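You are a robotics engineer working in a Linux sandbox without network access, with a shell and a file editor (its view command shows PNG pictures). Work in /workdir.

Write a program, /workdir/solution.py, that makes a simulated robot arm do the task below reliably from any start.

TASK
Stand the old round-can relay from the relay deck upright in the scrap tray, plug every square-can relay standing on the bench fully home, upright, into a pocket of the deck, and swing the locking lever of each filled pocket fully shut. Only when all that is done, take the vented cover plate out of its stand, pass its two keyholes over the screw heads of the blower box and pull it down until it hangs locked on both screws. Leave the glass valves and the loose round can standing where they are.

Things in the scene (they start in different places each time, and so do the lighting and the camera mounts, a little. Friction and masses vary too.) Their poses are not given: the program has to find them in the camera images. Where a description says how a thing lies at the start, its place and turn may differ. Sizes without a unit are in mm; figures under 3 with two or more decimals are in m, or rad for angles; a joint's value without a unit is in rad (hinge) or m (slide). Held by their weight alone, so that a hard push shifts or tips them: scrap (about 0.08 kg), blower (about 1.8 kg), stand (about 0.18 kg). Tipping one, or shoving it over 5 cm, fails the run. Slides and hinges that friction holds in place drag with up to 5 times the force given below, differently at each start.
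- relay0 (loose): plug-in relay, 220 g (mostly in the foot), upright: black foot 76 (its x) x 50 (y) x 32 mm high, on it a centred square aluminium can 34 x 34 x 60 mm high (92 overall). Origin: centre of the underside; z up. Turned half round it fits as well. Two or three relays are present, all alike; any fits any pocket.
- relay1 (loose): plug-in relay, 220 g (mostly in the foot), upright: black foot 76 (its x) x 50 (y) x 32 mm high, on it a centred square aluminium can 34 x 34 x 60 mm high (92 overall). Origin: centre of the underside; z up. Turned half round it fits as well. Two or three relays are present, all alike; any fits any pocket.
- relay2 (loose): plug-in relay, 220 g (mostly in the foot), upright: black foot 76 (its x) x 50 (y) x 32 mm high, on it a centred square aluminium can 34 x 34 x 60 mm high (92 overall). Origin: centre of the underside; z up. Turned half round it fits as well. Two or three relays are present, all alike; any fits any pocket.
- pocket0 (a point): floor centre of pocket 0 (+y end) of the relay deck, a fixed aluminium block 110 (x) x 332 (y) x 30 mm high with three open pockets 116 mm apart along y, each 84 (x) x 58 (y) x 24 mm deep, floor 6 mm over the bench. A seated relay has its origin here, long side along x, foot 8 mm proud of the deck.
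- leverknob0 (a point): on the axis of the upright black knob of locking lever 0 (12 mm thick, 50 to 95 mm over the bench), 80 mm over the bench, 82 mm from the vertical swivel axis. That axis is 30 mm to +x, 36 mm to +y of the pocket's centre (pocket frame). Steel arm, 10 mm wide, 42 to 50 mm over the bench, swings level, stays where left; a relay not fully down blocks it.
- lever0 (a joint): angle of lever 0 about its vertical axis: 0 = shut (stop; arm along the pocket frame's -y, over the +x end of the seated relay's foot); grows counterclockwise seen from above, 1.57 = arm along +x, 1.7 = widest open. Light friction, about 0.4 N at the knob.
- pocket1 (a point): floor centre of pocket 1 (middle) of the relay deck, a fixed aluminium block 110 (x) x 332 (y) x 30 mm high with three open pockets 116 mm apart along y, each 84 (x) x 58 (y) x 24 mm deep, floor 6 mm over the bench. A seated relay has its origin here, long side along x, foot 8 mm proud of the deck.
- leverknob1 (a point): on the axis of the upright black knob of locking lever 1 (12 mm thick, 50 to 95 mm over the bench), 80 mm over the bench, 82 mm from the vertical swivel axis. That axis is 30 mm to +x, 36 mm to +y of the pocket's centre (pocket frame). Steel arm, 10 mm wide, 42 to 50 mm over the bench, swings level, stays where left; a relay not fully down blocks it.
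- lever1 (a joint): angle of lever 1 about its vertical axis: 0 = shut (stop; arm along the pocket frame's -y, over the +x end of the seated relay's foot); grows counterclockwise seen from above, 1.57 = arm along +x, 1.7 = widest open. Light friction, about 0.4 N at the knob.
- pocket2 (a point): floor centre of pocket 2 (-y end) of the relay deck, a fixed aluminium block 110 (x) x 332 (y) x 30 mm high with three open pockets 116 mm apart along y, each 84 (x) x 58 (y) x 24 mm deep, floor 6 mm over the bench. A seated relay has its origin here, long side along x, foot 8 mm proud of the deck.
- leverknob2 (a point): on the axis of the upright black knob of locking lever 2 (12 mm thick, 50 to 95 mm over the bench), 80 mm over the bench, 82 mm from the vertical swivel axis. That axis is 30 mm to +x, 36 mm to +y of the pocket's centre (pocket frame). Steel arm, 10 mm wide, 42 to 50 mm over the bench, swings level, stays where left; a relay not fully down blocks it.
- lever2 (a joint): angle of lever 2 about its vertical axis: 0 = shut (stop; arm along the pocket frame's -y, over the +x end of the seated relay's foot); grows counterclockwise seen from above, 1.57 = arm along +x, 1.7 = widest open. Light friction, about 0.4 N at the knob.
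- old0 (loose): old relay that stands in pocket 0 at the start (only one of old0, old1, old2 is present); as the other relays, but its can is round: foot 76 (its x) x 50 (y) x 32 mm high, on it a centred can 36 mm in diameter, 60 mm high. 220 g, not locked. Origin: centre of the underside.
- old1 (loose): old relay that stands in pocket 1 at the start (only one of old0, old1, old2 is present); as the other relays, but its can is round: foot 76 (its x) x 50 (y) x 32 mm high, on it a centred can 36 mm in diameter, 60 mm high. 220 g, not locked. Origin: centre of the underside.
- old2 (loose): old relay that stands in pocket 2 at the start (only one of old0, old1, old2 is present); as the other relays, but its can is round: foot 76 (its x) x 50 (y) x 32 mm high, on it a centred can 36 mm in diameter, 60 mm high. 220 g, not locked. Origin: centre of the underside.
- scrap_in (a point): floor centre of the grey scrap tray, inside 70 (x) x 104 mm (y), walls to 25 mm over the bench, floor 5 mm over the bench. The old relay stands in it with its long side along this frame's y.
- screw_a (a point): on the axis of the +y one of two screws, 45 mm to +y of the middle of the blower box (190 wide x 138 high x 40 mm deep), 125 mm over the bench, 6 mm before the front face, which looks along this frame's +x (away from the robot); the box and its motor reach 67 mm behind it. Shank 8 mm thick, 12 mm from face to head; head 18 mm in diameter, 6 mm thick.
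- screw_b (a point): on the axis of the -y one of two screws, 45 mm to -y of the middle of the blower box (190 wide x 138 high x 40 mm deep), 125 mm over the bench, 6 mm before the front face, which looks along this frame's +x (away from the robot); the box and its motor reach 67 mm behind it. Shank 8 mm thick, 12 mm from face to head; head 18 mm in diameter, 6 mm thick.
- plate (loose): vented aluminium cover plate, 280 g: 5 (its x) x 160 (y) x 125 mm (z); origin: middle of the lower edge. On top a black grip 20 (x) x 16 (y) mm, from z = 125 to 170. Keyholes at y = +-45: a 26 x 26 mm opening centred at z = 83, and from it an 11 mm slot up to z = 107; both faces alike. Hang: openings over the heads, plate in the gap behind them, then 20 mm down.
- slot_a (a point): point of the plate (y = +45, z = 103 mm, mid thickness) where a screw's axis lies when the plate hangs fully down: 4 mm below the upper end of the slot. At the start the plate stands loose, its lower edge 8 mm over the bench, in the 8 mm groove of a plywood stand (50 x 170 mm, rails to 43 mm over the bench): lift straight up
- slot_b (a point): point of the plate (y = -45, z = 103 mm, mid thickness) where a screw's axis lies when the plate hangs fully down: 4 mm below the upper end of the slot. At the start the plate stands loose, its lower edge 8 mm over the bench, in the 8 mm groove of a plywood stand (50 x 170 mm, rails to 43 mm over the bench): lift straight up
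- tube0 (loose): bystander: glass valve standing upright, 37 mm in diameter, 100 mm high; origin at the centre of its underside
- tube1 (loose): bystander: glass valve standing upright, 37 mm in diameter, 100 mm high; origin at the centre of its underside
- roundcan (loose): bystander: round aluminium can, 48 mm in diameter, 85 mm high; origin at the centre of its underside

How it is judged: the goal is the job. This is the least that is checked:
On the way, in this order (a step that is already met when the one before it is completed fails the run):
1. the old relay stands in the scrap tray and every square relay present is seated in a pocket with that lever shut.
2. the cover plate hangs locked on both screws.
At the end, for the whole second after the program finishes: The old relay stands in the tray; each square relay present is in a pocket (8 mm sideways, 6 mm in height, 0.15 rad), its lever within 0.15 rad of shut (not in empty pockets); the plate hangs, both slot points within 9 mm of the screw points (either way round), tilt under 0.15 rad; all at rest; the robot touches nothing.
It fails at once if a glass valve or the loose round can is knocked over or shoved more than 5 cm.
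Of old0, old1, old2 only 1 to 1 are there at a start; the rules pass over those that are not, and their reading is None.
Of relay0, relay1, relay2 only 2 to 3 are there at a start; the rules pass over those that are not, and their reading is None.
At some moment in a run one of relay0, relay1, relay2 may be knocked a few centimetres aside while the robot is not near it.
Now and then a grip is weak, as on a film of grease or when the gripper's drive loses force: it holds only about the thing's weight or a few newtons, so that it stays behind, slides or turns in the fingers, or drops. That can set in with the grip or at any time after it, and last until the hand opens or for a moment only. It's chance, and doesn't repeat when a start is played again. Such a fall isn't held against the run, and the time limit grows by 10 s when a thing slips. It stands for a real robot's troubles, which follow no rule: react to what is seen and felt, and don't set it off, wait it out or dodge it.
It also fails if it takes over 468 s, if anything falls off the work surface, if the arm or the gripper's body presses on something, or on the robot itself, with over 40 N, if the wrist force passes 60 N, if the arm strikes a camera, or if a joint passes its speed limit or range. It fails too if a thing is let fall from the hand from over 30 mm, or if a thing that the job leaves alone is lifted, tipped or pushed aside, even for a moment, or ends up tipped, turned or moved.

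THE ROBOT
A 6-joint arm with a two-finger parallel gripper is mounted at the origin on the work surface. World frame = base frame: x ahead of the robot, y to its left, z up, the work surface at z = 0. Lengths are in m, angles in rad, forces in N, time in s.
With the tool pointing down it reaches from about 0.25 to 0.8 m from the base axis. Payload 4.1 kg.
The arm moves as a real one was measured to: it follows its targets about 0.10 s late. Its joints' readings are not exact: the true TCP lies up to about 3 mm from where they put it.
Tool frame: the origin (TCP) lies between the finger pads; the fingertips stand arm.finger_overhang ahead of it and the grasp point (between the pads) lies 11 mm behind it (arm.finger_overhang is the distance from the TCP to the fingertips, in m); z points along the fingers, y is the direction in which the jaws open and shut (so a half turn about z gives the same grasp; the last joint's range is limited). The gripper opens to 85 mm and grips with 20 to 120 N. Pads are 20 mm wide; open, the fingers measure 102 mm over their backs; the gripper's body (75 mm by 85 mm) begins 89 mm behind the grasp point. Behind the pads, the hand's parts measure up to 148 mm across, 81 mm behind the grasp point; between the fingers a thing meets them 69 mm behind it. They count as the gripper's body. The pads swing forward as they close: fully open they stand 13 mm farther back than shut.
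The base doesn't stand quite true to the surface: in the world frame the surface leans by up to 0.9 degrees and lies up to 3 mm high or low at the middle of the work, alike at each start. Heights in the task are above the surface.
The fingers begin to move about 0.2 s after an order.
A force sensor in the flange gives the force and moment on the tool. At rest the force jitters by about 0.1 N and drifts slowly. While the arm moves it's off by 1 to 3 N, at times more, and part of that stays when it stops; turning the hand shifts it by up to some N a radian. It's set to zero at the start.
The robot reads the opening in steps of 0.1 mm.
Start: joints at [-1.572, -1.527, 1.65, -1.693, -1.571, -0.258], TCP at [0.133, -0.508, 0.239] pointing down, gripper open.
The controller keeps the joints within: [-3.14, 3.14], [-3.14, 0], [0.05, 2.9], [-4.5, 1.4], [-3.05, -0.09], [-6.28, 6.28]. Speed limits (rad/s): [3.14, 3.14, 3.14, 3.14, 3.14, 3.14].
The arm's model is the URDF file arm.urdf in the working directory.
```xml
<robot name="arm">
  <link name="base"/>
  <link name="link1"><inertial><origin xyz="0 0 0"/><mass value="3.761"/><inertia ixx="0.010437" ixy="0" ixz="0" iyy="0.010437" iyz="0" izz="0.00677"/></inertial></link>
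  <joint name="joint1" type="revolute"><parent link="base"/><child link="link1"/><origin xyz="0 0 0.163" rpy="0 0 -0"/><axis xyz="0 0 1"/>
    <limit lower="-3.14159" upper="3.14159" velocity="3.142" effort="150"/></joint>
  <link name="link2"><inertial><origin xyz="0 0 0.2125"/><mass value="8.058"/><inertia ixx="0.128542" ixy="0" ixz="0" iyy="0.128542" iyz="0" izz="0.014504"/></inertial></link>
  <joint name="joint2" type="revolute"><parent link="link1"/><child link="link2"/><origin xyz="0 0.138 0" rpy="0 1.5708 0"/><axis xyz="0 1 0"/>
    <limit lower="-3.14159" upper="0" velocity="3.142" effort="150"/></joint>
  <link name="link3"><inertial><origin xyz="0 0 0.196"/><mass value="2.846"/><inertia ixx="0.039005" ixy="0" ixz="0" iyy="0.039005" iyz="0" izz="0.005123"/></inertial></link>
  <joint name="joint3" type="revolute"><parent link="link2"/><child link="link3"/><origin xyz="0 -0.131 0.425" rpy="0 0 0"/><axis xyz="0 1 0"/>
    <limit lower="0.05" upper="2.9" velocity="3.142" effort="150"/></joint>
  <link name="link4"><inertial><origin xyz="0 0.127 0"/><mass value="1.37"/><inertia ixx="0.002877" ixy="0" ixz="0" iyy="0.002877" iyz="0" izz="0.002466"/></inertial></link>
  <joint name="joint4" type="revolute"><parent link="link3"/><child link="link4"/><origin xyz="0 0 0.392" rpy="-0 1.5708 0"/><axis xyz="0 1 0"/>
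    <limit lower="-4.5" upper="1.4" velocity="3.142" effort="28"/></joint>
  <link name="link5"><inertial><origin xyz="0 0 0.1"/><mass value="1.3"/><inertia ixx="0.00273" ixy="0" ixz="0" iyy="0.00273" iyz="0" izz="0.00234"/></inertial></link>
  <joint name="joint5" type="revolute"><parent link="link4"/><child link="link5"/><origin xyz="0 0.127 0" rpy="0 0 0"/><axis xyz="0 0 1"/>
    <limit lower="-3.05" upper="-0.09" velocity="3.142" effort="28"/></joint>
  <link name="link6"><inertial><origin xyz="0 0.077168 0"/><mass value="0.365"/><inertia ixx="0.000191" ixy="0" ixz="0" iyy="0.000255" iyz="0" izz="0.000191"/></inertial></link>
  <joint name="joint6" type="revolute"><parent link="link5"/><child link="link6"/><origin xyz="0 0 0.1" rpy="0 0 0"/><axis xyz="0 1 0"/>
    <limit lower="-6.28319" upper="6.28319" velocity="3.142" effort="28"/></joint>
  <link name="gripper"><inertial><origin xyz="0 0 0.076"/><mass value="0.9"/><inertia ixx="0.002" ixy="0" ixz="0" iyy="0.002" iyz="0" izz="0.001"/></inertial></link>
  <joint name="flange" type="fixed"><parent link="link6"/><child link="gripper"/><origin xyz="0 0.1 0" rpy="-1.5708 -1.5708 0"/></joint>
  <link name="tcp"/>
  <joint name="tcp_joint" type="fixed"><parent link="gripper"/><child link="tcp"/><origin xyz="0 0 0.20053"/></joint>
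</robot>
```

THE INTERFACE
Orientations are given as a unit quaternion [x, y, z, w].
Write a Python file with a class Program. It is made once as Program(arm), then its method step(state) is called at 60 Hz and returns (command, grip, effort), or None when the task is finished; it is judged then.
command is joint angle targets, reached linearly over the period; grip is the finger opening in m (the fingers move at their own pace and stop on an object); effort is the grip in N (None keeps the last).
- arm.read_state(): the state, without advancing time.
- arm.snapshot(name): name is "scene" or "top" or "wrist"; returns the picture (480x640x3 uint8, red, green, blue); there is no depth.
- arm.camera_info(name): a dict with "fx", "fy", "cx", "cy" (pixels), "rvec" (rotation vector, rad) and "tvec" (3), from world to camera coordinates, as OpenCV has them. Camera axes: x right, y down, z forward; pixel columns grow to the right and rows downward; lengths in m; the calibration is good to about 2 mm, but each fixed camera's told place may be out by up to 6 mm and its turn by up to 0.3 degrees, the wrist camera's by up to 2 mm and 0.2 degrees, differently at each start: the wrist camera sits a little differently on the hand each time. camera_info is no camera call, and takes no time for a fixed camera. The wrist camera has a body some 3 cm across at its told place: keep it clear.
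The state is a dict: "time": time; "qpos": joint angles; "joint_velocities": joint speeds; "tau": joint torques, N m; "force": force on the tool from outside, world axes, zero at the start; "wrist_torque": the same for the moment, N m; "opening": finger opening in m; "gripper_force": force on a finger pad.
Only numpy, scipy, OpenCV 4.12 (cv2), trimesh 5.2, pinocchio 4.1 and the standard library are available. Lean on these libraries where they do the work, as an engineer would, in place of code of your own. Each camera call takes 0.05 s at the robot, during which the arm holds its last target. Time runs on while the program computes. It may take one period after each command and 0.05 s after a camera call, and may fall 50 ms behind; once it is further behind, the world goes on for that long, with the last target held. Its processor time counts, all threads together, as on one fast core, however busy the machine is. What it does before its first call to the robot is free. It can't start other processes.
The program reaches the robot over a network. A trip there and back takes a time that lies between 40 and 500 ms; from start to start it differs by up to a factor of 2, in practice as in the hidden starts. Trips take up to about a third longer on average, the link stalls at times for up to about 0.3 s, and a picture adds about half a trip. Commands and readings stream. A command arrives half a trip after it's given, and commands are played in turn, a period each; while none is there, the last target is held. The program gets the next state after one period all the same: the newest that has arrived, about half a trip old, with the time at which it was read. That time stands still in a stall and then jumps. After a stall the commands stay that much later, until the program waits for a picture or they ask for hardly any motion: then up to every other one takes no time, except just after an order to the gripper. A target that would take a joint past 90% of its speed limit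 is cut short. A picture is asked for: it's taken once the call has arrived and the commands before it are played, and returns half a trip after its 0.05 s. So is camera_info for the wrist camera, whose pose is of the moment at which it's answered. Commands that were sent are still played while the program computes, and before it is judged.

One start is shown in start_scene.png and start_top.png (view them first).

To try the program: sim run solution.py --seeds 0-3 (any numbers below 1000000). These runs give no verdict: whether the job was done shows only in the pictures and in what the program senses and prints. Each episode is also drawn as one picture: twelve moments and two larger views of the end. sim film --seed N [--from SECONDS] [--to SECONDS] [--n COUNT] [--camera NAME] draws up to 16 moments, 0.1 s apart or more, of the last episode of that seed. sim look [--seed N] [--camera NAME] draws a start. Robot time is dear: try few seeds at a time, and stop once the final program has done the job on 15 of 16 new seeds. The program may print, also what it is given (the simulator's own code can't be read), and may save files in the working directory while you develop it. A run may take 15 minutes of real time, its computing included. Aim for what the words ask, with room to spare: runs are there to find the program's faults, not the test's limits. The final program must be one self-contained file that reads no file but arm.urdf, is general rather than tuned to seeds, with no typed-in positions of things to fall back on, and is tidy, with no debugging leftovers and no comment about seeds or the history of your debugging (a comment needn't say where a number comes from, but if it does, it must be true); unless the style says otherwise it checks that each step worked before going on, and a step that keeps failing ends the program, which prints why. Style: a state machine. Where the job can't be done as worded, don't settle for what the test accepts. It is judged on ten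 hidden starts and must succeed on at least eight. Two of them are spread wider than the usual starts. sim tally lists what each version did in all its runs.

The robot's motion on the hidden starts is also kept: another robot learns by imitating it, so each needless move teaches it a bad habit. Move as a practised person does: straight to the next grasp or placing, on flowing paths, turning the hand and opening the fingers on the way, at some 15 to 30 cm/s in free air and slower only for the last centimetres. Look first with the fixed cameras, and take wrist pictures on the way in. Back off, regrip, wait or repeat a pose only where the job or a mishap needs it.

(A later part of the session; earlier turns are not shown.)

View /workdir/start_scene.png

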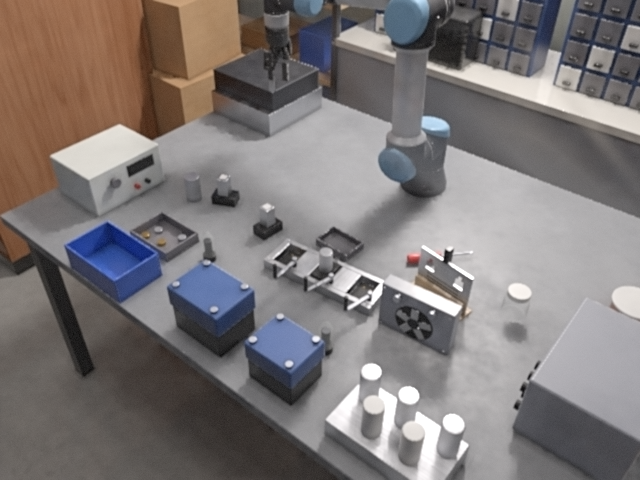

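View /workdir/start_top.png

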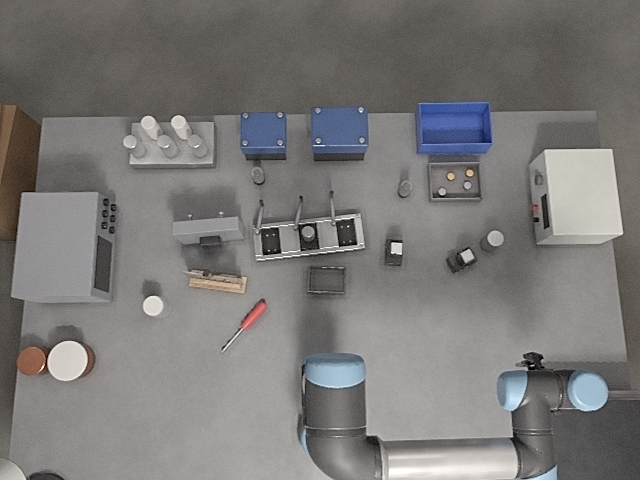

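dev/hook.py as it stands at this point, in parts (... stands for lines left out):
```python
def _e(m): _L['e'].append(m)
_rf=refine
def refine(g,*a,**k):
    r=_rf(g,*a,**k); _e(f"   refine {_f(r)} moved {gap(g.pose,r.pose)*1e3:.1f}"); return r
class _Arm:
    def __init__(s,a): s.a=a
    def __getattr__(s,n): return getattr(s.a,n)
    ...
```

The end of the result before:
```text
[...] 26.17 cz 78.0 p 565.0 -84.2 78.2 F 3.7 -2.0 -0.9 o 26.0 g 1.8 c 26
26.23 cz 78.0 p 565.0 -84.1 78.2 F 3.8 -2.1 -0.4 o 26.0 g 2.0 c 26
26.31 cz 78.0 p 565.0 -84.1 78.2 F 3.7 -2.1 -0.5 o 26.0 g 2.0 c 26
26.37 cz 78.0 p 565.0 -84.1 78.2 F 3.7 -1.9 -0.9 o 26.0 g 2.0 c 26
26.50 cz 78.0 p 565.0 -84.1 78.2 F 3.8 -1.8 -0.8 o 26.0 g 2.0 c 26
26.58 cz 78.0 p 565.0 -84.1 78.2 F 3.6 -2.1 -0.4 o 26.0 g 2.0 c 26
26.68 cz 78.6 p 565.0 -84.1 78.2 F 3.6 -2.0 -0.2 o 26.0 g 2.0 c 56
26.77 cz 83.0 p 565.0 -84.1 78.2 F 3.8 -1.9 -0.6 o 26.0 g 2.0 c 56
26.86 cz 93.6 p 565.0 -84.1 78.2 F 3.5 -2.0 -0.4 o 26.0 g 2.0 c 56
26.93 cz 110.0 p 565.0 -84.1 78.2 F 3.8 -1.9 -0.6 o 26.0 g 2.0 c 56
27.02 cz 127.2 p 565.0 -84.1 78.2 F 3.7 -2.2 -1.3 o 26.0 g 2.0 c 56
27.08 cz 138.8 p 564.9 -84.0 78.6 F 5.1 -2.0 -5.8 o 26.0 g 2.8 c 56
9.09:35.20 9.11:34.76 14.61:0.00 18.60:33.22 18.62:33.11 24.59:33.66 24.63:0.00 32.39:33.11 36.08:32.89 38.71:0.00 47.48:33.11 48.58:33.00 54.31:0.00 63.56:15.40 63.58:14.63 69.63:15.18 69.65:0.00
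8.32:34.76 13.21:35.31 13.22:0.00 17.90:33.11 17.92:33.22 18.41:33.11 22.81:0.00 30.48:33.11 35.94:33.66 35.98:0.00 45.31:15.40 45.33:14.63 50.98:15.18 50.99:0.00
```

```bash
cd /workdir; python3 - <<'E'
import sys; sys.path.insert(0,'dev')
from ed import Ed
R=Ed('solution.py')
R("        self.hand = [hand] if hand else []\n","        self.hand = [hand] if hand else []\n        self.spot_share = 0.1 if hand else 0.3  # close up, edges tell more than shades do\n")
R("score = 0.7 * score + 0.3 * np.mean(found)","score += self.spot_share * (np.mean(found) - score)")
R("total *= 0.7 /","total *= (1 - self.spot_share) /");R("total += 0.3 /","total += self.spot_share /")
R("FREE = (0.01, 0.01, 0.005, 0.05, 0.05, 0.1)","FREE = (0.01, 0.01, 0.01, 0.1, 0.1, 0.1)")
R.cut("    def covers(","\n\n# ------",'''    @property
    def centre(self):
        return transform(self.pose, self.shape.edges["point"].mean(0))

    def covers(self, point, margin):
        """Whether a point lies within a margin of the thing's footprint."""
        local, extent = transform(inverse(self.pose), point)[:2], self.shape.blocks[..., :2]
        return ((local > extent.min((0, 1)) - margin) & (local < extent.max((0, 1)) + margin)).all()

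    def top_near(self, points, margin):
        """Height of the tallest part of an upright thing that lies within a margin of any point."""
        local, blocks = transform(inverse(self.pose), points)[:, None, :2], self.shape.blocks
        near = ((local > blocks[:, 0, :2] - margin) & (local < blocks[:, 1, :2] + margin)).all(2).any(0)
        return self.pose[2, 3] + blocks[near, 1, 2].max(initial=0)
''')
R('''def plan_path(start, legs):
    """Tool poses, one per period, along legs with rounded corners, from rest to rest."""
    tools = [start] + [leg.goal for leg in legs]
    angles = np.unwrap([pin.rpy.matrixToRpy((tool @ DOWN)[:3, :3])[::-1] for tool in tools], axis=0)
''','''def plan_path(start, winding, legs):
    """Tool poses, one per period, along legs with rounded corners, from rest to rest.

    `winding` is roughly the tool's yaw at the start, whole turns included. A big turn goes
    the long way round where the short way would wind up the last joint.
    """
    tools = [start] + [leg.goal for leg in legs]
    angles = np.array([pin.rpy.matrixToRpy((tool @ DOWN)[:3, :3])[::-1] for tool in tools])
    for row in angles:
        turn = wrap(row[0] - winding)
        winding = row[0] = winding + turn if abs(turn) < 1 else wrap(row[0] - MIDDLE_YAW) + MIDDLE_YAW
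''')
R("STOP_TICKS = 6","MIDDLE_YAW = -1.2  # middle of the range in which the tool's yaw is kept\nSTOP_TICKS = 6\nGRIP_LEAD_TICKS = 9  # the fingers start late, so they are ordered shut before the arm arrives\nPAD_STIFFNESS = 22.0 / MM  # grip force per m that the opening is under a thing's width\nLIGHT_GRIP = 8.0")
R.cut("    def move(self","            stride =",'''    def move(self, *legs, until=None, closing=False):
        """Follow legs. Brakes and returns True as soon as `until` holds."""
        path = plan_path(self.tool, self.joints[0] - self.joints[5], legs)
        for tick, tool in enumerate(path):
            if closing and tick >= len(path) - GRIP_LEAD_TICKS:
                self.grip = 0.0
''')
R.cut("    def release(","    def told_pose",'''    def ease_grip(self):
        """Hold so lightly that a thing which touches down early slides instead of being pressed."""
        if self.grip == 0:
            self.grip = self.opening + max(self.pad_force - LIGHT_GRIP, 0) / PAD_STIFFNESS

    def release(self, opening):
        self.grip = opening
        yield from self.wait(0.3)

''')
R("    def forward(",'''    @property
    def pad_force(self):
        return self.state["gripper_force"]

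    @property
    def sensed_tool(self):
        return self.tool_pose(self.state["qpos"])

    def forward(''')
R("tool = self.tool_pose(self.state[\"qpos\"])\n        return View","tool = self.sensed_tool\n        return View")
R.cut("# ---------------------------------------------------------------- the job",None,'''# ---------------------------------------------------------------- the job

POCKETS = [pose(0, y * MM, 6 * MM) for y in (116, 0, -116)]  # in the deck's frame
SWIVEL = pose(30 * MM, 36 * MM, -6 * MM)  # in a pocket's frame
OFF_LEVER = pose(-0.7 * MM, -0.7 * MM)  # an open lever can overhang its pocket's corner
TRAY_SEAT = pose(z=5 * MM, yaw=np.pi / 2)
LEVER_LENGTH, KNOB_HEIGHT, KNOB_WIDTH, KNOB_OPENING = 82 * MM, 85 * MM, 12 * MM, 25 * MM
LEVER_SHUT, LEVER_CLEAR = 0.08, 1.05  # largest angle taken as shut, smallest that lets a relay pass
PLATE_HUNG = pose(7 * MM, 0, 22 * MM)  # in the blower's frame
KEYHOLE_DROP = 20 * MM
PLATE_STANDOFF = 26 * MM  # from where it hangs to where it is lined up, clear of the screw heads
LOW_THINGS, CLEARANCE = 0.10, 0.025  # height of relays, valves and can; margin kept over things

SEEN = 0.42  # agreement from which a thing counts as seen
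SNUG = 0.55  # snugness from which no better fit is looked for
MAX_TRIES = 4


@dataclass
class Handling:
    """How a kind of thing is gripped, and how it may lie after a fall."""
    name: str
    grasp: np.ndarray  # the tool in the thing's frame
    width: float  # opening read with the pads pressed on
    opening: float
    effort: float
    lying_grasps: list
    resting_poses: list


def slanted_grasps(height, depth, yaws):
    return [pose(z=height, yaw=yaw, pitch=pitch) @ DOWN @ pose(z=depth)
            for yaw in yaws for pitch in (-np.pi / 4, np.pi / 4)]


def relay_handling(name, width):
    """Gripped along its long side: the open fingers stay over its foot, clear of its neighbours."""
    resting = [pose(z=floor + z, pitch=pitch, roll=roll) for floor in (0, 0.03) for z, pitch, roll in
               ((0, 0, 0), (0.025, 0, np.pi / 2), (0.038, np.pi / 2, 0))]
    leaning = [pose(z=z, pitch=angle * axis, roll=angle * (1 - axis))
               for z, angle in ((0.018, 0.4), (0.03, 1.0)) for axis in (0, 1)]
    return Handling(name, pose(z=66 * MM, yaw=-np.pi / 2) @ DOWN, width, 56 * MM, 20.0,
                    slanted_grasps(72 * MM, 3 * MM, np.arange(4) * np.pi / 2), resting + leaning)


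HANDLING = {
    RELAY: relay_handling("relay", 33 * MM),
    OLD_RELAY: relay_handling("old relay", 35 * MM),
    PLATE: Handling("plate", pose(z=143 * MM) @ DOWN, 15 * MM, 40 * MM, 30.0,
                    slanted_grasps(150 * MM, -8 * MM, (0, np.pi)),
                    [pose(z=8 * MM), pose(z=3 * MM, pitch=1.52), pose(z=8 * MM, pitch=1.2),
                     pose(z=8 * MM, pitch=0.7), pose(z=8 * MM, pitch=0.3)]),
}


def turned_near(matrix, yaw):
    """A thing's pose, or the same turned half round: whichever is nearer to a yaw."""
    return matrix if abs(wrap(yaw_of(matrix) - yaw)) <= np.pi / 2 else matrix @ pose(yaw=np.pi)


def see_in_hand(view, shape, grasp):
    """The thing between the fingers, scored by snugness. It may have slid or swung in them."""
    def best_fit(freedom, slides, pitches):
        tool = view.hand[0].pose
        guesses = [tool @ pose(z=-0.011, pitch=pitch) @ pose(x, 0, 0.011 + slid) @ inverse(grasp)
                   for x, slid in slides for pitch in pitches]
        fits = [fit(Thing(shape, guess), view, freedom, radii=WIDE) for guess in guesses]
        return best_of(Thing(shape, thing.pose, view.snugness(thing)) for thing in fits)

    slides = [(x, slid) for x in (-0.005, 0, 0.005) for slid in np.linspace(-0.024, 0.04, 9)]
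    held = best_fit(LEVEL, [(0, 0), (-0.003, 0), (0.003, 0), (0, 0.006)], [0])
    if held.score < SNUG:
        held = best_of([held, best_fit(LEVEL, slides, [0])])
    if held.score < SNUG:
        swung = best_fit(FREE, slides[::2], [-0.3, -0.18, -0.07, 0.07, 0.18, 0.3])
        if swung.score > held.score + 0.08:
            held = swung
    return held


def find_fallen(shape, view, around, reach, others):
    """The best match, near a point, for a thing that may stand, lean or lie. Its kin are passed over."""
    kin = [other.centre for other in others if other.shape in (RELAY, OLD_RELAY)]
    yaws = np.linspace(-np.pi, np.pi, 48, endpoint=False)
    best = Thing(shape, pose(*around[:2]))
    for resting in HANDLING[shape].resting_poses:
        for rough in search(Thing(shape, pose(*around[:2]) @ resting), [view], reach, 4 * MM, yaws, 4):
            for freedom, handicap in ((STANDING, 0), (FREE, 0.05)):
                thing = fit(fit(rough, view, freedom, radii=WIDE), view, freedom)
                thing.score = (thing.score + view.snugness(thing)) / 2 - handicap
                in_sight = view.in_sight(view.facing_edges(thing)[0], ()).mean() > 0.7
                apart = all(np.linalg.norm(thing.centre - centre) > 0.04 for centre in kin)
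                if in_sight and apart:
                    best = best_of([best, thing])
        if best.score > 0.62:
            break
    return best


class Program:
    """A state machine: each state is a generator that returns the next state, or None at the end.

    survey -> pick_relay -> place_relay (-> shut_lever) -> ... -> pick_plate -> hang_plate -> finish
    Mishaps lead through recover, check_deck or open_lever back into that sequence.
    """

    def __init__(self, arm):
        cv2.setNumThreads(1)
        self.robot = Robot(arm)
        self.mishaps = Counter()
        self.corrections = {"top": np.eye(4), "scene": np.eye(4)}  # of the fixed cameras' poses
        self.aligned = False
        self.deck = self.tray = self.blower = self.stand = self.plate = self.old = None
        self.levers, self.loose, self.seated = [], [], {}
        self.item = self.grasp = self.pocket = None  # the thing being moved, how and whereto
        self.machine = self.run()

    def step(self, state):
        self.robot.sense(state)
        try:
            next(self.machine)
        except StopIteration:
            return None
        return self.robot.joints, self.robot.grip, self.robot.effort

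    def run(self):
        state = self.survey
        try:
            while state:
                state = yield from state()
            print("Done.")
        except Failure as failure:
            print(f"Stopped in {state.__name__}: {failure}.")

    def mishap(self, what):
        print(f"{self.robot.state['time']:.1f} s: {what}.")
        self.mishaps[what, self.item] += 1
        if self.mishaps[what, self.item] >= MAX_TRIES:
            raise Failure(f"{what}, {MAX_TRIES} times")

    # ---- what is known of the bench

    @property
    def handling(self):
        return HANDLING[self.item.shape]

    def others(self, *excepted):
        things = [self.deck, self.tray, self.blower, self.stand, self.plate, self.old,
                  *self.levers, *self.loose, *self.seated.values()]
        return [thing for thing in things if thing not in excepted]

    def seat(self, pocket):
        return self.deck.pose @ POCKETS[pocket]

    def lever_angle(self, pocket):
        return wrap(yaw_of(self.levers[pocket].pose) - yaw_of(self.deck.pose))

    def target(self):
        """Where the item is to end up, turned so that a slanted hand leans away from the tall things."""
        if self.item is self.plate:
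            target = self.blower.pose @ PLATE_HUNG
        elif self.item is self.old:
            target = self.tray.pose @ TRAY_SEAT
        else:
            target = self.seat(self.pocket) @ OFF_LEVER
        return target @ pose(yaw=np.pi) if (target @ self.grasp)[:2, 2].sum() < -0.45 else target

    def free_height(self, goal, radius):
        """The height at which something of this radius gets from the tool to a goal."""
        way = np.linspace(self.robot.tool[:3, 3], goal[:3, 3], 30)
        tall = [thing.top_near(way, radius) for thing in (self.blower, self.plate) if tilt_of(thing.pose) < 0.8]
        return max(LOW_THINGS, *tall) + CLEARANCE

    # ---- looking

    def fixed_view(self, name):
        return self.robot.fixed_view(name, self.corrections[name])

    def look_from(self, lookout):
        """Take the empty hand clear and over to a lookout, and return the wrist camera's view."""
        robot = self.robot
        height = self.free_height(lookout, 0.06) + 0.01
        legs = [Leg(lookout)]
        if lookout[2, 3] < height:
            legs.insert(0, Leg(at_height(lookout, height)))
        if robot.tool[2, 3] < height:
            way_out = (height - robot.tool[2, 3]) / robot.tool[2, 2]
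            legs.insert(0, Leg(robot.tool @ pose(z=way_out), blend=0.035))
        yield from robot.move(*legs)
        return (yield from robot.wrist_view())

    def look_down_on(self, point):
        self.robot.grip = 0.085
        lookout = pose(*point[:2], 0.26, yaw_of(self.robot.tool)) @ DOWN @ pose(-0.045, -0.019)
        return (yield from self.look_from(lookout))

    def align_on_deck(self, view):
        """Carry the wrist camera's better measure of the deck over to all that the fixed cameras saw."""
        deck = refine(self.deck, view, 0.022, 0.02, self.others(self.deck))
        if deck.score < SEEN:
            raise Failure("the wrist camera does not see the deck")
        shift = pose(*(deck.pose - self.deck.pose)[:2, 3])
        for thing in self.others():
            thing.pose = shift @ thing.pose
        self.corrections = {name: shift @ correction for name, correction in self.corrections.items()}
        self.deck.pose, self.aligned = deck.pose, True

    def read_lever(self, pocket, view):
        """Update a lever's angle; returns whether the lever was seen."""
        lever, swivel = self.levers[pocket], self.seat(pocket) @ SWIVEL
        near = [thing for thing in self.others(lever, self.deck) if gap(thing.pose, swivel) < 0.1]
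        guesses = [Thing(LEVER, turned(swivel, angle)) for angle in np.arange(0, 1.75, 0.03)]
        guesses.sort(key=lambda guess: -view.agreement(guess, near))
        found = best_of(fit(guess, view, SWIVELLING, near, (3, 2)) for guess in guesses[:3])
        lever.score = found.score
        if found.score > 0.3:
            lever.pose = found.pose
        return found.score > 0.3

    def read_grasp(self, view):
        """Update where the item sits in the hand; returns whether it is there."""
        held, tool = see_in_hand(view, self.item.shape, self.grasp), view.hand[0].pose
        if held.score < 0.35:
            return False
        # The fingers centre what they hold, so a sideways offset is an error of the camera's mount.
        error = pose(y=-np.clip(transform(inverse(tool), held.centre)[1], -2 * MM, 2 * MM))
        self.robot.mount = error @ self.robot.mount
        view.shift(tool @ error @ inverse(tool))
        self.item.pose = tool @ error @ inverse(tool) @ held.pose
        self.grasp = inverse(self.item.pose) @ tool
        return True

    def stands_at(self, relay, seat, view, slack):
        """Whether a view shows a relay upright at the height of a seat, within a slack sideways."""
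        found = refine(Thing(relay.shape, seat), view, slack, 0.05, self.others(relay))
        return found.score > SEEN and gap(found.pose, seat) < slack

    def doubts(self, view, places):
        """Those of the places, pockets or "tray", that a view does not show as finished."""
        def finished(place):
            if place == "tray":
                return self.stands_at(self.old, self.tray.pose @ TRAY_SEAT, view, 0.018)
            return (self.stands_at(self.seated[place], self.seat(place), view, 0.008)
                    and self.read_lever(place, view) and self.lever_angle(place) < LEVER_SHUT)

        return [place for place in places if not finished(place)]

    def add_loose_relays(self, views, threshold):
        for relay in scan_bench(RELAY, views, 6, turns=24, avoid=[self.deck, self.blower]):
            known = [self.old, *self.loose]
            if relay.score > threshold and all(gap(relay.pose, other.pose) > 0.04 for other in known):
                self.loose.append(relay)
        del self.loose[len(POCKETS) - len(self.seated):]

    def heads_through(self, view):
        """Whether both screw heads are seen where they belong: the plate neither hides nor pushes them."""
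        heads = [fit(Thing(SCREW_HEAD, self.blower.pose @ pose(y=y)), view, NUDGED) for y in (-0.045, 0.045)]
        return all(head.score > SEEN for head in heads)

    # ---- handling

    def take(self):
        """Go in along the fingers and grip the item; returns whether it is held."""
        robot, goal = self.robot, self.item.pose @ self.grasp
        yield from robot.move(Leg(goal @ pose(z=-0.06), blend=0.025), Leg(goal, 0.12), closing=True)
        return (yield from robot.close_on(self.handling.width - (robot.effort - self.handling.effort) / PAD_STIFFNESS))

    def lost(self):
        return self.robot.opening < 0.55 * self.handling.width

    def carry(self, place, height):
        """Take the item over a height to a place, and return the view there; None if it got lost."""
        robot, goal = self.robot, place @ self.grasp
        legs = [Leg(goal)]
        if gap(robot.tool, goal) > 0.04:
            cruise = height + goal[2, 3] - place[2, 3]
            legs[:0] = Leg(at_height(robot.tool, cruise)), Leg(at_height(goal, cruise), blend=0.04)
        dropped = yield from robot.move(*legs, until=self.lost)
        view = None if dropped else (yield from robot.wrist_view())
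        if self.lost() or not self.read_grasp(view):
            self.item.pose = at_height(robot.sensed_tool @ inverse(self.grasp), 0)
            self.mishap(f"the {self.handling.name} slipped out of the fingers")
            return None
        return view

    def swing_lever(self, goal):
        """Take the knob loosely between the fingers and lead it round to an angle."""
        robot, swivel, start = self.robot, self.seat(self.pocket) @ SWIVEL, self.lever_angle(self.pocket)

        def at_knob(angle):
            return swivel @ pose(yaw=angle) @ pose(0, -LEVER_LENGTH, KNOB_HEIGHT, -np.pi / 2) @ DOWN

        def narrow_when_clear():
            if robot.tool[2, 3] > LOW_THINGS:
                robot.grip = KNOB_OPENING

        sense = np.sign(goal - start)
        end = goal + sense * ((KNOB_OPENING - KNOB_WIDTH) / 2 + 1.5 * MM) / LEVER_LENGTH
        height = self.free_height(at_knob(start), 0.03)
        arc = [Leg(at_knob(angle)) for angle in np.linspace(start, end - sense * 0.06, 12)[1:]]
        yield from robot.move(Leg(at_height(robot.tool, max(height, robot.tool[2, 3])), blend=0.025),
                              Leg(at_height(at_knob(start), height), blend=0.025),
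                              Leg(at_knob(start), 0.15, 0.01), *arc, Leg(at_knob(end), CAREFUL),
                              until=narrow_when_clear)
        yield from robot.wait(1.5, robot.arrived)
        self.levers[self.pocket].pose = turned(swivel, goal)

    def choose_grasp(self):
        """From above, with the least turning; a lying thing is gripped at a slant, camera uppermost."""
        item, self.grasp = self.item, self.handling.grasp
        self.robot.grip, self.robot.effort = self.handling.opening, self.handling.effort
        if tilt_of(item.pose) < 0.75:
            now, then = yaw_of(self.robot.tool @ inverse(self.grasp)), yaw_of(self.target())
            item.pose = turned_near(item.pose, then + wrap(now - then) / 3)
        else:
            self.grasp = max(self.handling.lying_grasps, key=lambda grasp: (item.pose @ grasp)[2, :3] @ (0.1, 0, -1))
            self.robot.effort *= 2.5

    def next_job(self):
        if not self.loose:
            self.item = self.plate
            return self.pick_plate
        self.item = min(self.loose, key=lambda relay: gap(relay.pose, self.robot.tool))
        self.pocket = max(set(range(len(POCKETS))) - set(self.seated))
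        return self.pick_relay

    # ---- states

    def survey(self):
        """Find everything in the fixed cameras."""
        views = top, scene = self.fixed_view("top"), self.fixed_view("scene")
        self.deck = deck = scan_bench(DECK, [top], 2, turns=60)[0]
        self.corrections["scene"] = pose(*(deck.pose - refine(deck, scene, 0.03, 0.02).pose)[:2, 3])
        scene.shift(self.corrections["scene"])
        both = scan_bench(PLATE_IN_STAND, [top], 3, height=8 * MM, avoid=[deck])[0]
        self.plate, self.stand = Thing(PLATE, both.pose, both.score), Thing(STAND, both.pose)
        self.blower = scan_bench(BLOWER, views, 3, avoid=[deck])[0]
        self.old = best_of(fit(Thing(OLD_RELAY, deck.pose @ pocket), top) for pocket in POCKETS)
        self.add_loose_relays(views, SEEN)
        self.tray = scan_bench(TRAY, views, 4, avoid=[deck, self.blower, both, *self.loose])[0]
        for name in ("deck", "plate", "blower", "tray", "old"):
            if getattr(self, name).score < SEEN / 2:
                raise Failure(f"the fixed cameras do not show the {name}")
        self.levers = [Thing(LEVER, turned(deck.pose @ pocket @ SWIVEL, np.pi / 2)) for pocket in POCKETS]
        for pocket in range(len(POCKETS)):
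            self.read_lever(pocket, top)
        self.item = self.old
        self.pocket = min(range(len(POCKETS)), key=lambda pocket: gap(self.seat(pocket), self.old.pose))
        yield
        return self.pick_relay

    def pick_relay(self):
        """Look at the relay on the way in, wherever it has got to, and grip its can."""
        relay = self.item
        if self.lever_angle(self.pocket) < LEVER_CLEAR and self.pocket not in self.seated:
            return self.open_lever
        self.choose_grasp()
        view = yield from self.look_from(relay.pose @ self.grasp @ pose(-0.02, 0, -0.095))
        if not self.aligned:
            self.align_on_deck(view)
        others = self.others(relay)
        if tilt_of(relay.pose) > 0.01:
            found = fit(refine(relay, view), view, FREE, radii=WIDE)
        else:
            found = refine(relay, view, 0.012, 0.15, others)
        if found.score < 0.6 and relay is not self.old:
            yaws = np.linspace(-np.pi / 2, np.pi / 2, 36, endpoint=False)
            found = best_of([found, *search(relay, [view], 0.07, 3 * MM, yaws, others=others, avoid=others)])
        if found.score < (0.3 if relay is self.old else SEEN):
            self.mishap(f"the {self.handling.name} is not where it was")
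            return self.recover
        in_pocket = gap(found.pose, self.seat(self.pocket)) < 0.008 and found.pose[2, 3] < 0.01
        relay.pose = self.seat(self.pocket) if in_pocket else found.pose
        self.choose_grasp()
        if not (yield from self.take()):
            self.mishap(f"the fingers missed the {self.handling.name}")
            return self.recover
        return self.place_relay

    def place_relay(self):
        """Line the relay up over its pocket or the tray, with both in one picture, and set it down."""
        robot, relay = self.robot, self.item
        view = yield from self.carry(raised(self.target(), 0.075), self.free_height(self.target(), 0.06))
        if not view:
            return self.recover
        holder, slack = (self.tray, 0.018) if relay is self.old else (self.deck, 0.008)
        seen = refine(holder, view, 0.7 * slack, 2 * slack, self.others(holder))
        if seen.score > SEEN:
            holder.pose = seen.pose
        if holder is self.deck:
            self.read_lever(self.pocket, view)
        goal, rest = self.target() @ self.grasp, robot.force[2]

        def touched_early():
            if robot.tool[2, 3] < goal[2, 3] + 0.032:
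                robot.ease_grip()
            return robot.force[2] - rest > 8 and robot.sensed_tool[2, 3] > goal[2, 3] + 0.01

        early = yield from robot.move(Leg(raised(goal, 0.048), 0.15, 0.012), Leg(raised(goal, 0.005), CAREFUL, 0),
                                      Leg(goal, CREEP), until=touched_early)
        if not early:
            yield from robot.wait(1.5, lambda: touched_early() or robot.sensed_tool[2, 3] < goal[2, 3] + 0.003)
            early = touched_early()
        if early or self.lost():
            self.mishap(f"the {self.handling.name} came down early")
            view = yield from robot.wrist_view()
            if self.lost() or not self.read_grasp(view):
                relay.pose = self.target()
                return self.recover
            if relay.pose[2, 3] > self.target()[2, 3] + 0.005:
                robot.grip = 0.0
                return self.place_relay
        yield from robot.release(self.handling.opening)
        return self.relay_placed()

    def relay_placed(self):
        self.item.pose = self.target()
        if self.item is self.old:
            return self.next_job()
        self.loose.remove(self.item)
        self.seated[self.pocket] = self.item
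        return self.shut_lever

    def shut_lever(self):
        """Swing the lever onto its stop, where the knob must press back on the pad."""
        robot = self.robot
        yield from self.swing_lever(0.0)
        if not (yield from robot.wait(0.3, lambda: robot.pad_force > 0.3)):
            self.mishap("the lever's stop was not felt")
            return self.check_deck
        return self.next_job()

    def open_lever(self):
        self.mishap("a lever bars the pocket")
        view = yield from self.look_down_on(self.seat(self.pocket)[:3, 3])
        if not self.aligned:
            self.align_on_deck(view)
        if self.read_lever(self.pocket, view) and self.lever_angle(self.pocket) < LEVER_CLEAR:
            yield from self.swing_lever(1.45)
        return self.pick_relay

    def pick_plate(self):
        """From above the plate, make sure that the deck is finished; only then grip the plate."""
        plate = self.plate
        self.choose_grasp()
        view = yield from self.look_from(plate.pose @ self.grasp @ pose(z=-0.125))
        places = self.doubts(view, set(self.seated).union(["tray"]) - self.confirmed)
        for name in self.corrections:
            if places:
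                places = self.doubts(self.fixed_view(name), places)
        if places:
            self.mishap("the deck cannot be seen to be finished")
            return self.check_deck
        self.confirmed = {*self.seated, "tray"}
        blower = refine(self.blower, view, others=[plate])
        if blower.score > SEEN and view.in_sight(view.facing_edges(blower)[0], [plate]).mean() > 0.6:
            self.blower.pose = blower.pose
        if np.array_equal(plate.pose, self.stand.pose):
            self.stand.pose = refine(Thing(PLATE_IN_STAND, plate.pose), view, others=[self.blower]).pose
            found = fit(Thing(PLATE, self.stand.pose), view, others=self.others(plate), radii=WIDE)
        else:
            found = fit(refine(plate, view, others=self.others(plate)), view, FREE, self.others(plate), WIDE)
        if found.score < 0.3:
            self.mishap("the plate is not where it was")
            return self.recover
        plate.pose = found.pose
        if not (yield from self.take()):
            self.mishap("the fingers missed the plate")
            return self.recover
        return self.hang_plate

    def hang_plate(self):
        """Line the keyholes up with the screws, with both in one picture, thread them on and pull down."""
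        robot, plate = self.robot, self.plate

        def before_screws(distance):
            return pose(*self.blower.pose[:2, 0] * distance, KEYHOLE_DROP) @ self.target()

        view = yield from self.carry(before_screws(PLATE_STANDOFF), BLOWER.blocks[:, 1, 2].max() + CLEARANCE)
        if not view:
            return self.recover
        blower = refine(refine(self.blower, view, others=[plate]), view, 0.006, 0.03, [plate])
        if view.snugness(blower, [plate]) < 0.35:
            self.mishap("the screws are not seen behind the plate")
            self.blower.pose = refine(self.blower, self.fixed_view("scene"), 0.04, 0.3, [plate]).pose
            return self.hang_plate
        self.blower.pose = blower.pose
        threaded, hung = before_screws(0) @ self.grasp, self.target() @ self.grasp
        rest, pad_force = robot.force, robot.pad_force

        def upset():
            if robot.tool[2, 3] < threaded[2, 3] - 0.002 and gap(robot.tool, threaded) < MM:
                robot.ease_grip()
            slid = robot.grip == 0 and abs(robot.pad_force - pad_force) > 1.5
            return slid or np.linalg.norm(robot.force - rest) > 12

        yield from robot.move(Leg(before_screws(0.017) @ self.grasp, CAREFUL, 0.003), Leg(threaded, 0.04, 0.002),
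                              Leg(hung, 0.04), until=upset)
        view = yield from robot.wrist_view()
        if self.lost() or not self.read_grasp(view):
            return self.finish
        offset = (inverse(self.blower.pose @ PLATE_HUNG) @ plate.pose @ pose(z=0.103))[:3, 3] - (0, 0, 0.103)
        if np.abs(offset).max() < 0.005 and self.heads_through(view):
            return self.finish
        self.mishap("the plate did not go onto the screws")
        robot.grip = 0.0
        yield from robot.move(Leg(raised(robot.tool, KEYHOLE_DROP - offset[2]), CAREFUL))
        return self.hang_plate

    def finish(self):
        """Let go, rise, and see that the plate hangs by itself."""
        robot, hung = self.robot, self.target()
        yield from robot.release(self.handling.opening)
        view = yield from self.look_from(robot.tool @ pose(z=-0.08))
        found = fit(refine(Thing(PLATE, hung), view, 0.006, 0.03, [self.blower]), view, FREE, [self.blower], WIDE)
        self.plate.pose = hung
        if found.score > SEEN and np.linalg.norm(found.centre - self.plate.centre) < 0.007 and self.heads_through(view):
            return None
        self.mishap("the plate does not hang")
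        return self.recover

    def check_deck(self):
        """Look closely at the tray and each filled pocket, and redo what is not finished."""
        for place in sorted(self.seated) + ["tray"]:
            relay = self.seated.get(place, self.old)
            if place in self.confirmed:
                continue
            view = yield from self.look_down_on(relay.centre)
            places = {*self.seated, "tray"}
            self.confirmed |= places.difference(self.doubts(view, places))
            if place in self.confirmed:
                continue
            self.item = relay
            self.mishap(f"the {self.handling.name} is not in place or not locked")
            if relay is not self.old:
                self.pocket = place
                if self.stands_at(relay, self.seat(place), view, 0.008):
                    return self.shut_lever
                self.loose.append(self.seated.pop(place))
            return self.recover
        return self.next_job()

    def recover(self):
        """Find the item again: below the hand, or else anywhere in the fixed cameras."""
        item, others = self.item, self.others(self.item)
        self.grasp = self.handling.grasp
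        view = yield from self.look_down_on(item.centre)
        for pocket in set(range(len(POCKETS))) - set(self.seated):
            self.read_lever(pocket, view)
        found = find_fallen(item.shape, view, item.centre, 0.18, others)
        if found.score < SEEN:
            self.mishap(f"the {self.handling.name} is not found")
            sightings = (find_fallen(item.shape, self.fixed_view(name), item.centre, 0.3, others)
                         for name in self.corrections)
            item.pose = best_of(sightings).pose
            return self.recover
        item.pose = found.pose
        if item is self.plate:
            return self.pick_plate
        target = self.target()
        if gap(item.pose, target) < 0.018 and item.pose[2, 3] < target[2, 3] + 0.006 and tilt_of(item.pose) < 0.1:
            return self.relay_placed()
        return self.pick_relay
''')
R("        self.item = self.grasp","        self.confirmed = set()  # pockets, and \"tray\", that were seen to be finished\n        self.item = self.grasp")
R("def plate_shape(",'''def screw_head_shape():
    shape = Shape(spacing=3)
    shape.cylinder((12, 0, 125), (18, 0, 125), 9)
    return shape


def plate_shape(''')
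R("PLATE, STAND =","SCREW_HEAD = screw_head_shape()\nPLATE, STAND =")
R("SWIVELLING = ","NUDGED = (0.001, 0.001, 1e-6, 1e-6, 1e-6, 1e-6)\nSWIVELLING = ")
H=Ed('dev/hook.py')
H.cut("    def see_in_hand","    def read_lever","""    def heads_through(s,v):
        _e('   heads '+' '.join(_f(fit(Thing(SCREW_HEAD, s.blower.pose @ pose(y=y)), v, NUDGED)) for y in (-.045,.045))); return super().heads_through(v)
""")
H("class _Arm:","""_sh=see_in_hand; _ff=find_fallen
def see_in_hand(view,shape,grasp):
    r=_sh(view,shape,grasp); _e('   inhand '+_f(Thing(shape,grasp@inverse(view.hand[0].pose)@r.pose,r.score))); return r
def find_fallen(*a):
    r=_ff(*a); _e('   fallen '+_f(r)); return r
class _Arm:""")
H("moved {gap(g.pose,r.pose)*1e3:.1f}","moved {gap(g.pose,r.pose)*1e3:.1f} snug {a[0].snugness(r,k.get('others',a[3] if len(a)>3 else ())):.2f}")
E
dev/go.sh 0-3; python3 dev/ev.py 0 1; python3 dev/pl.py 0 1 2 3
```

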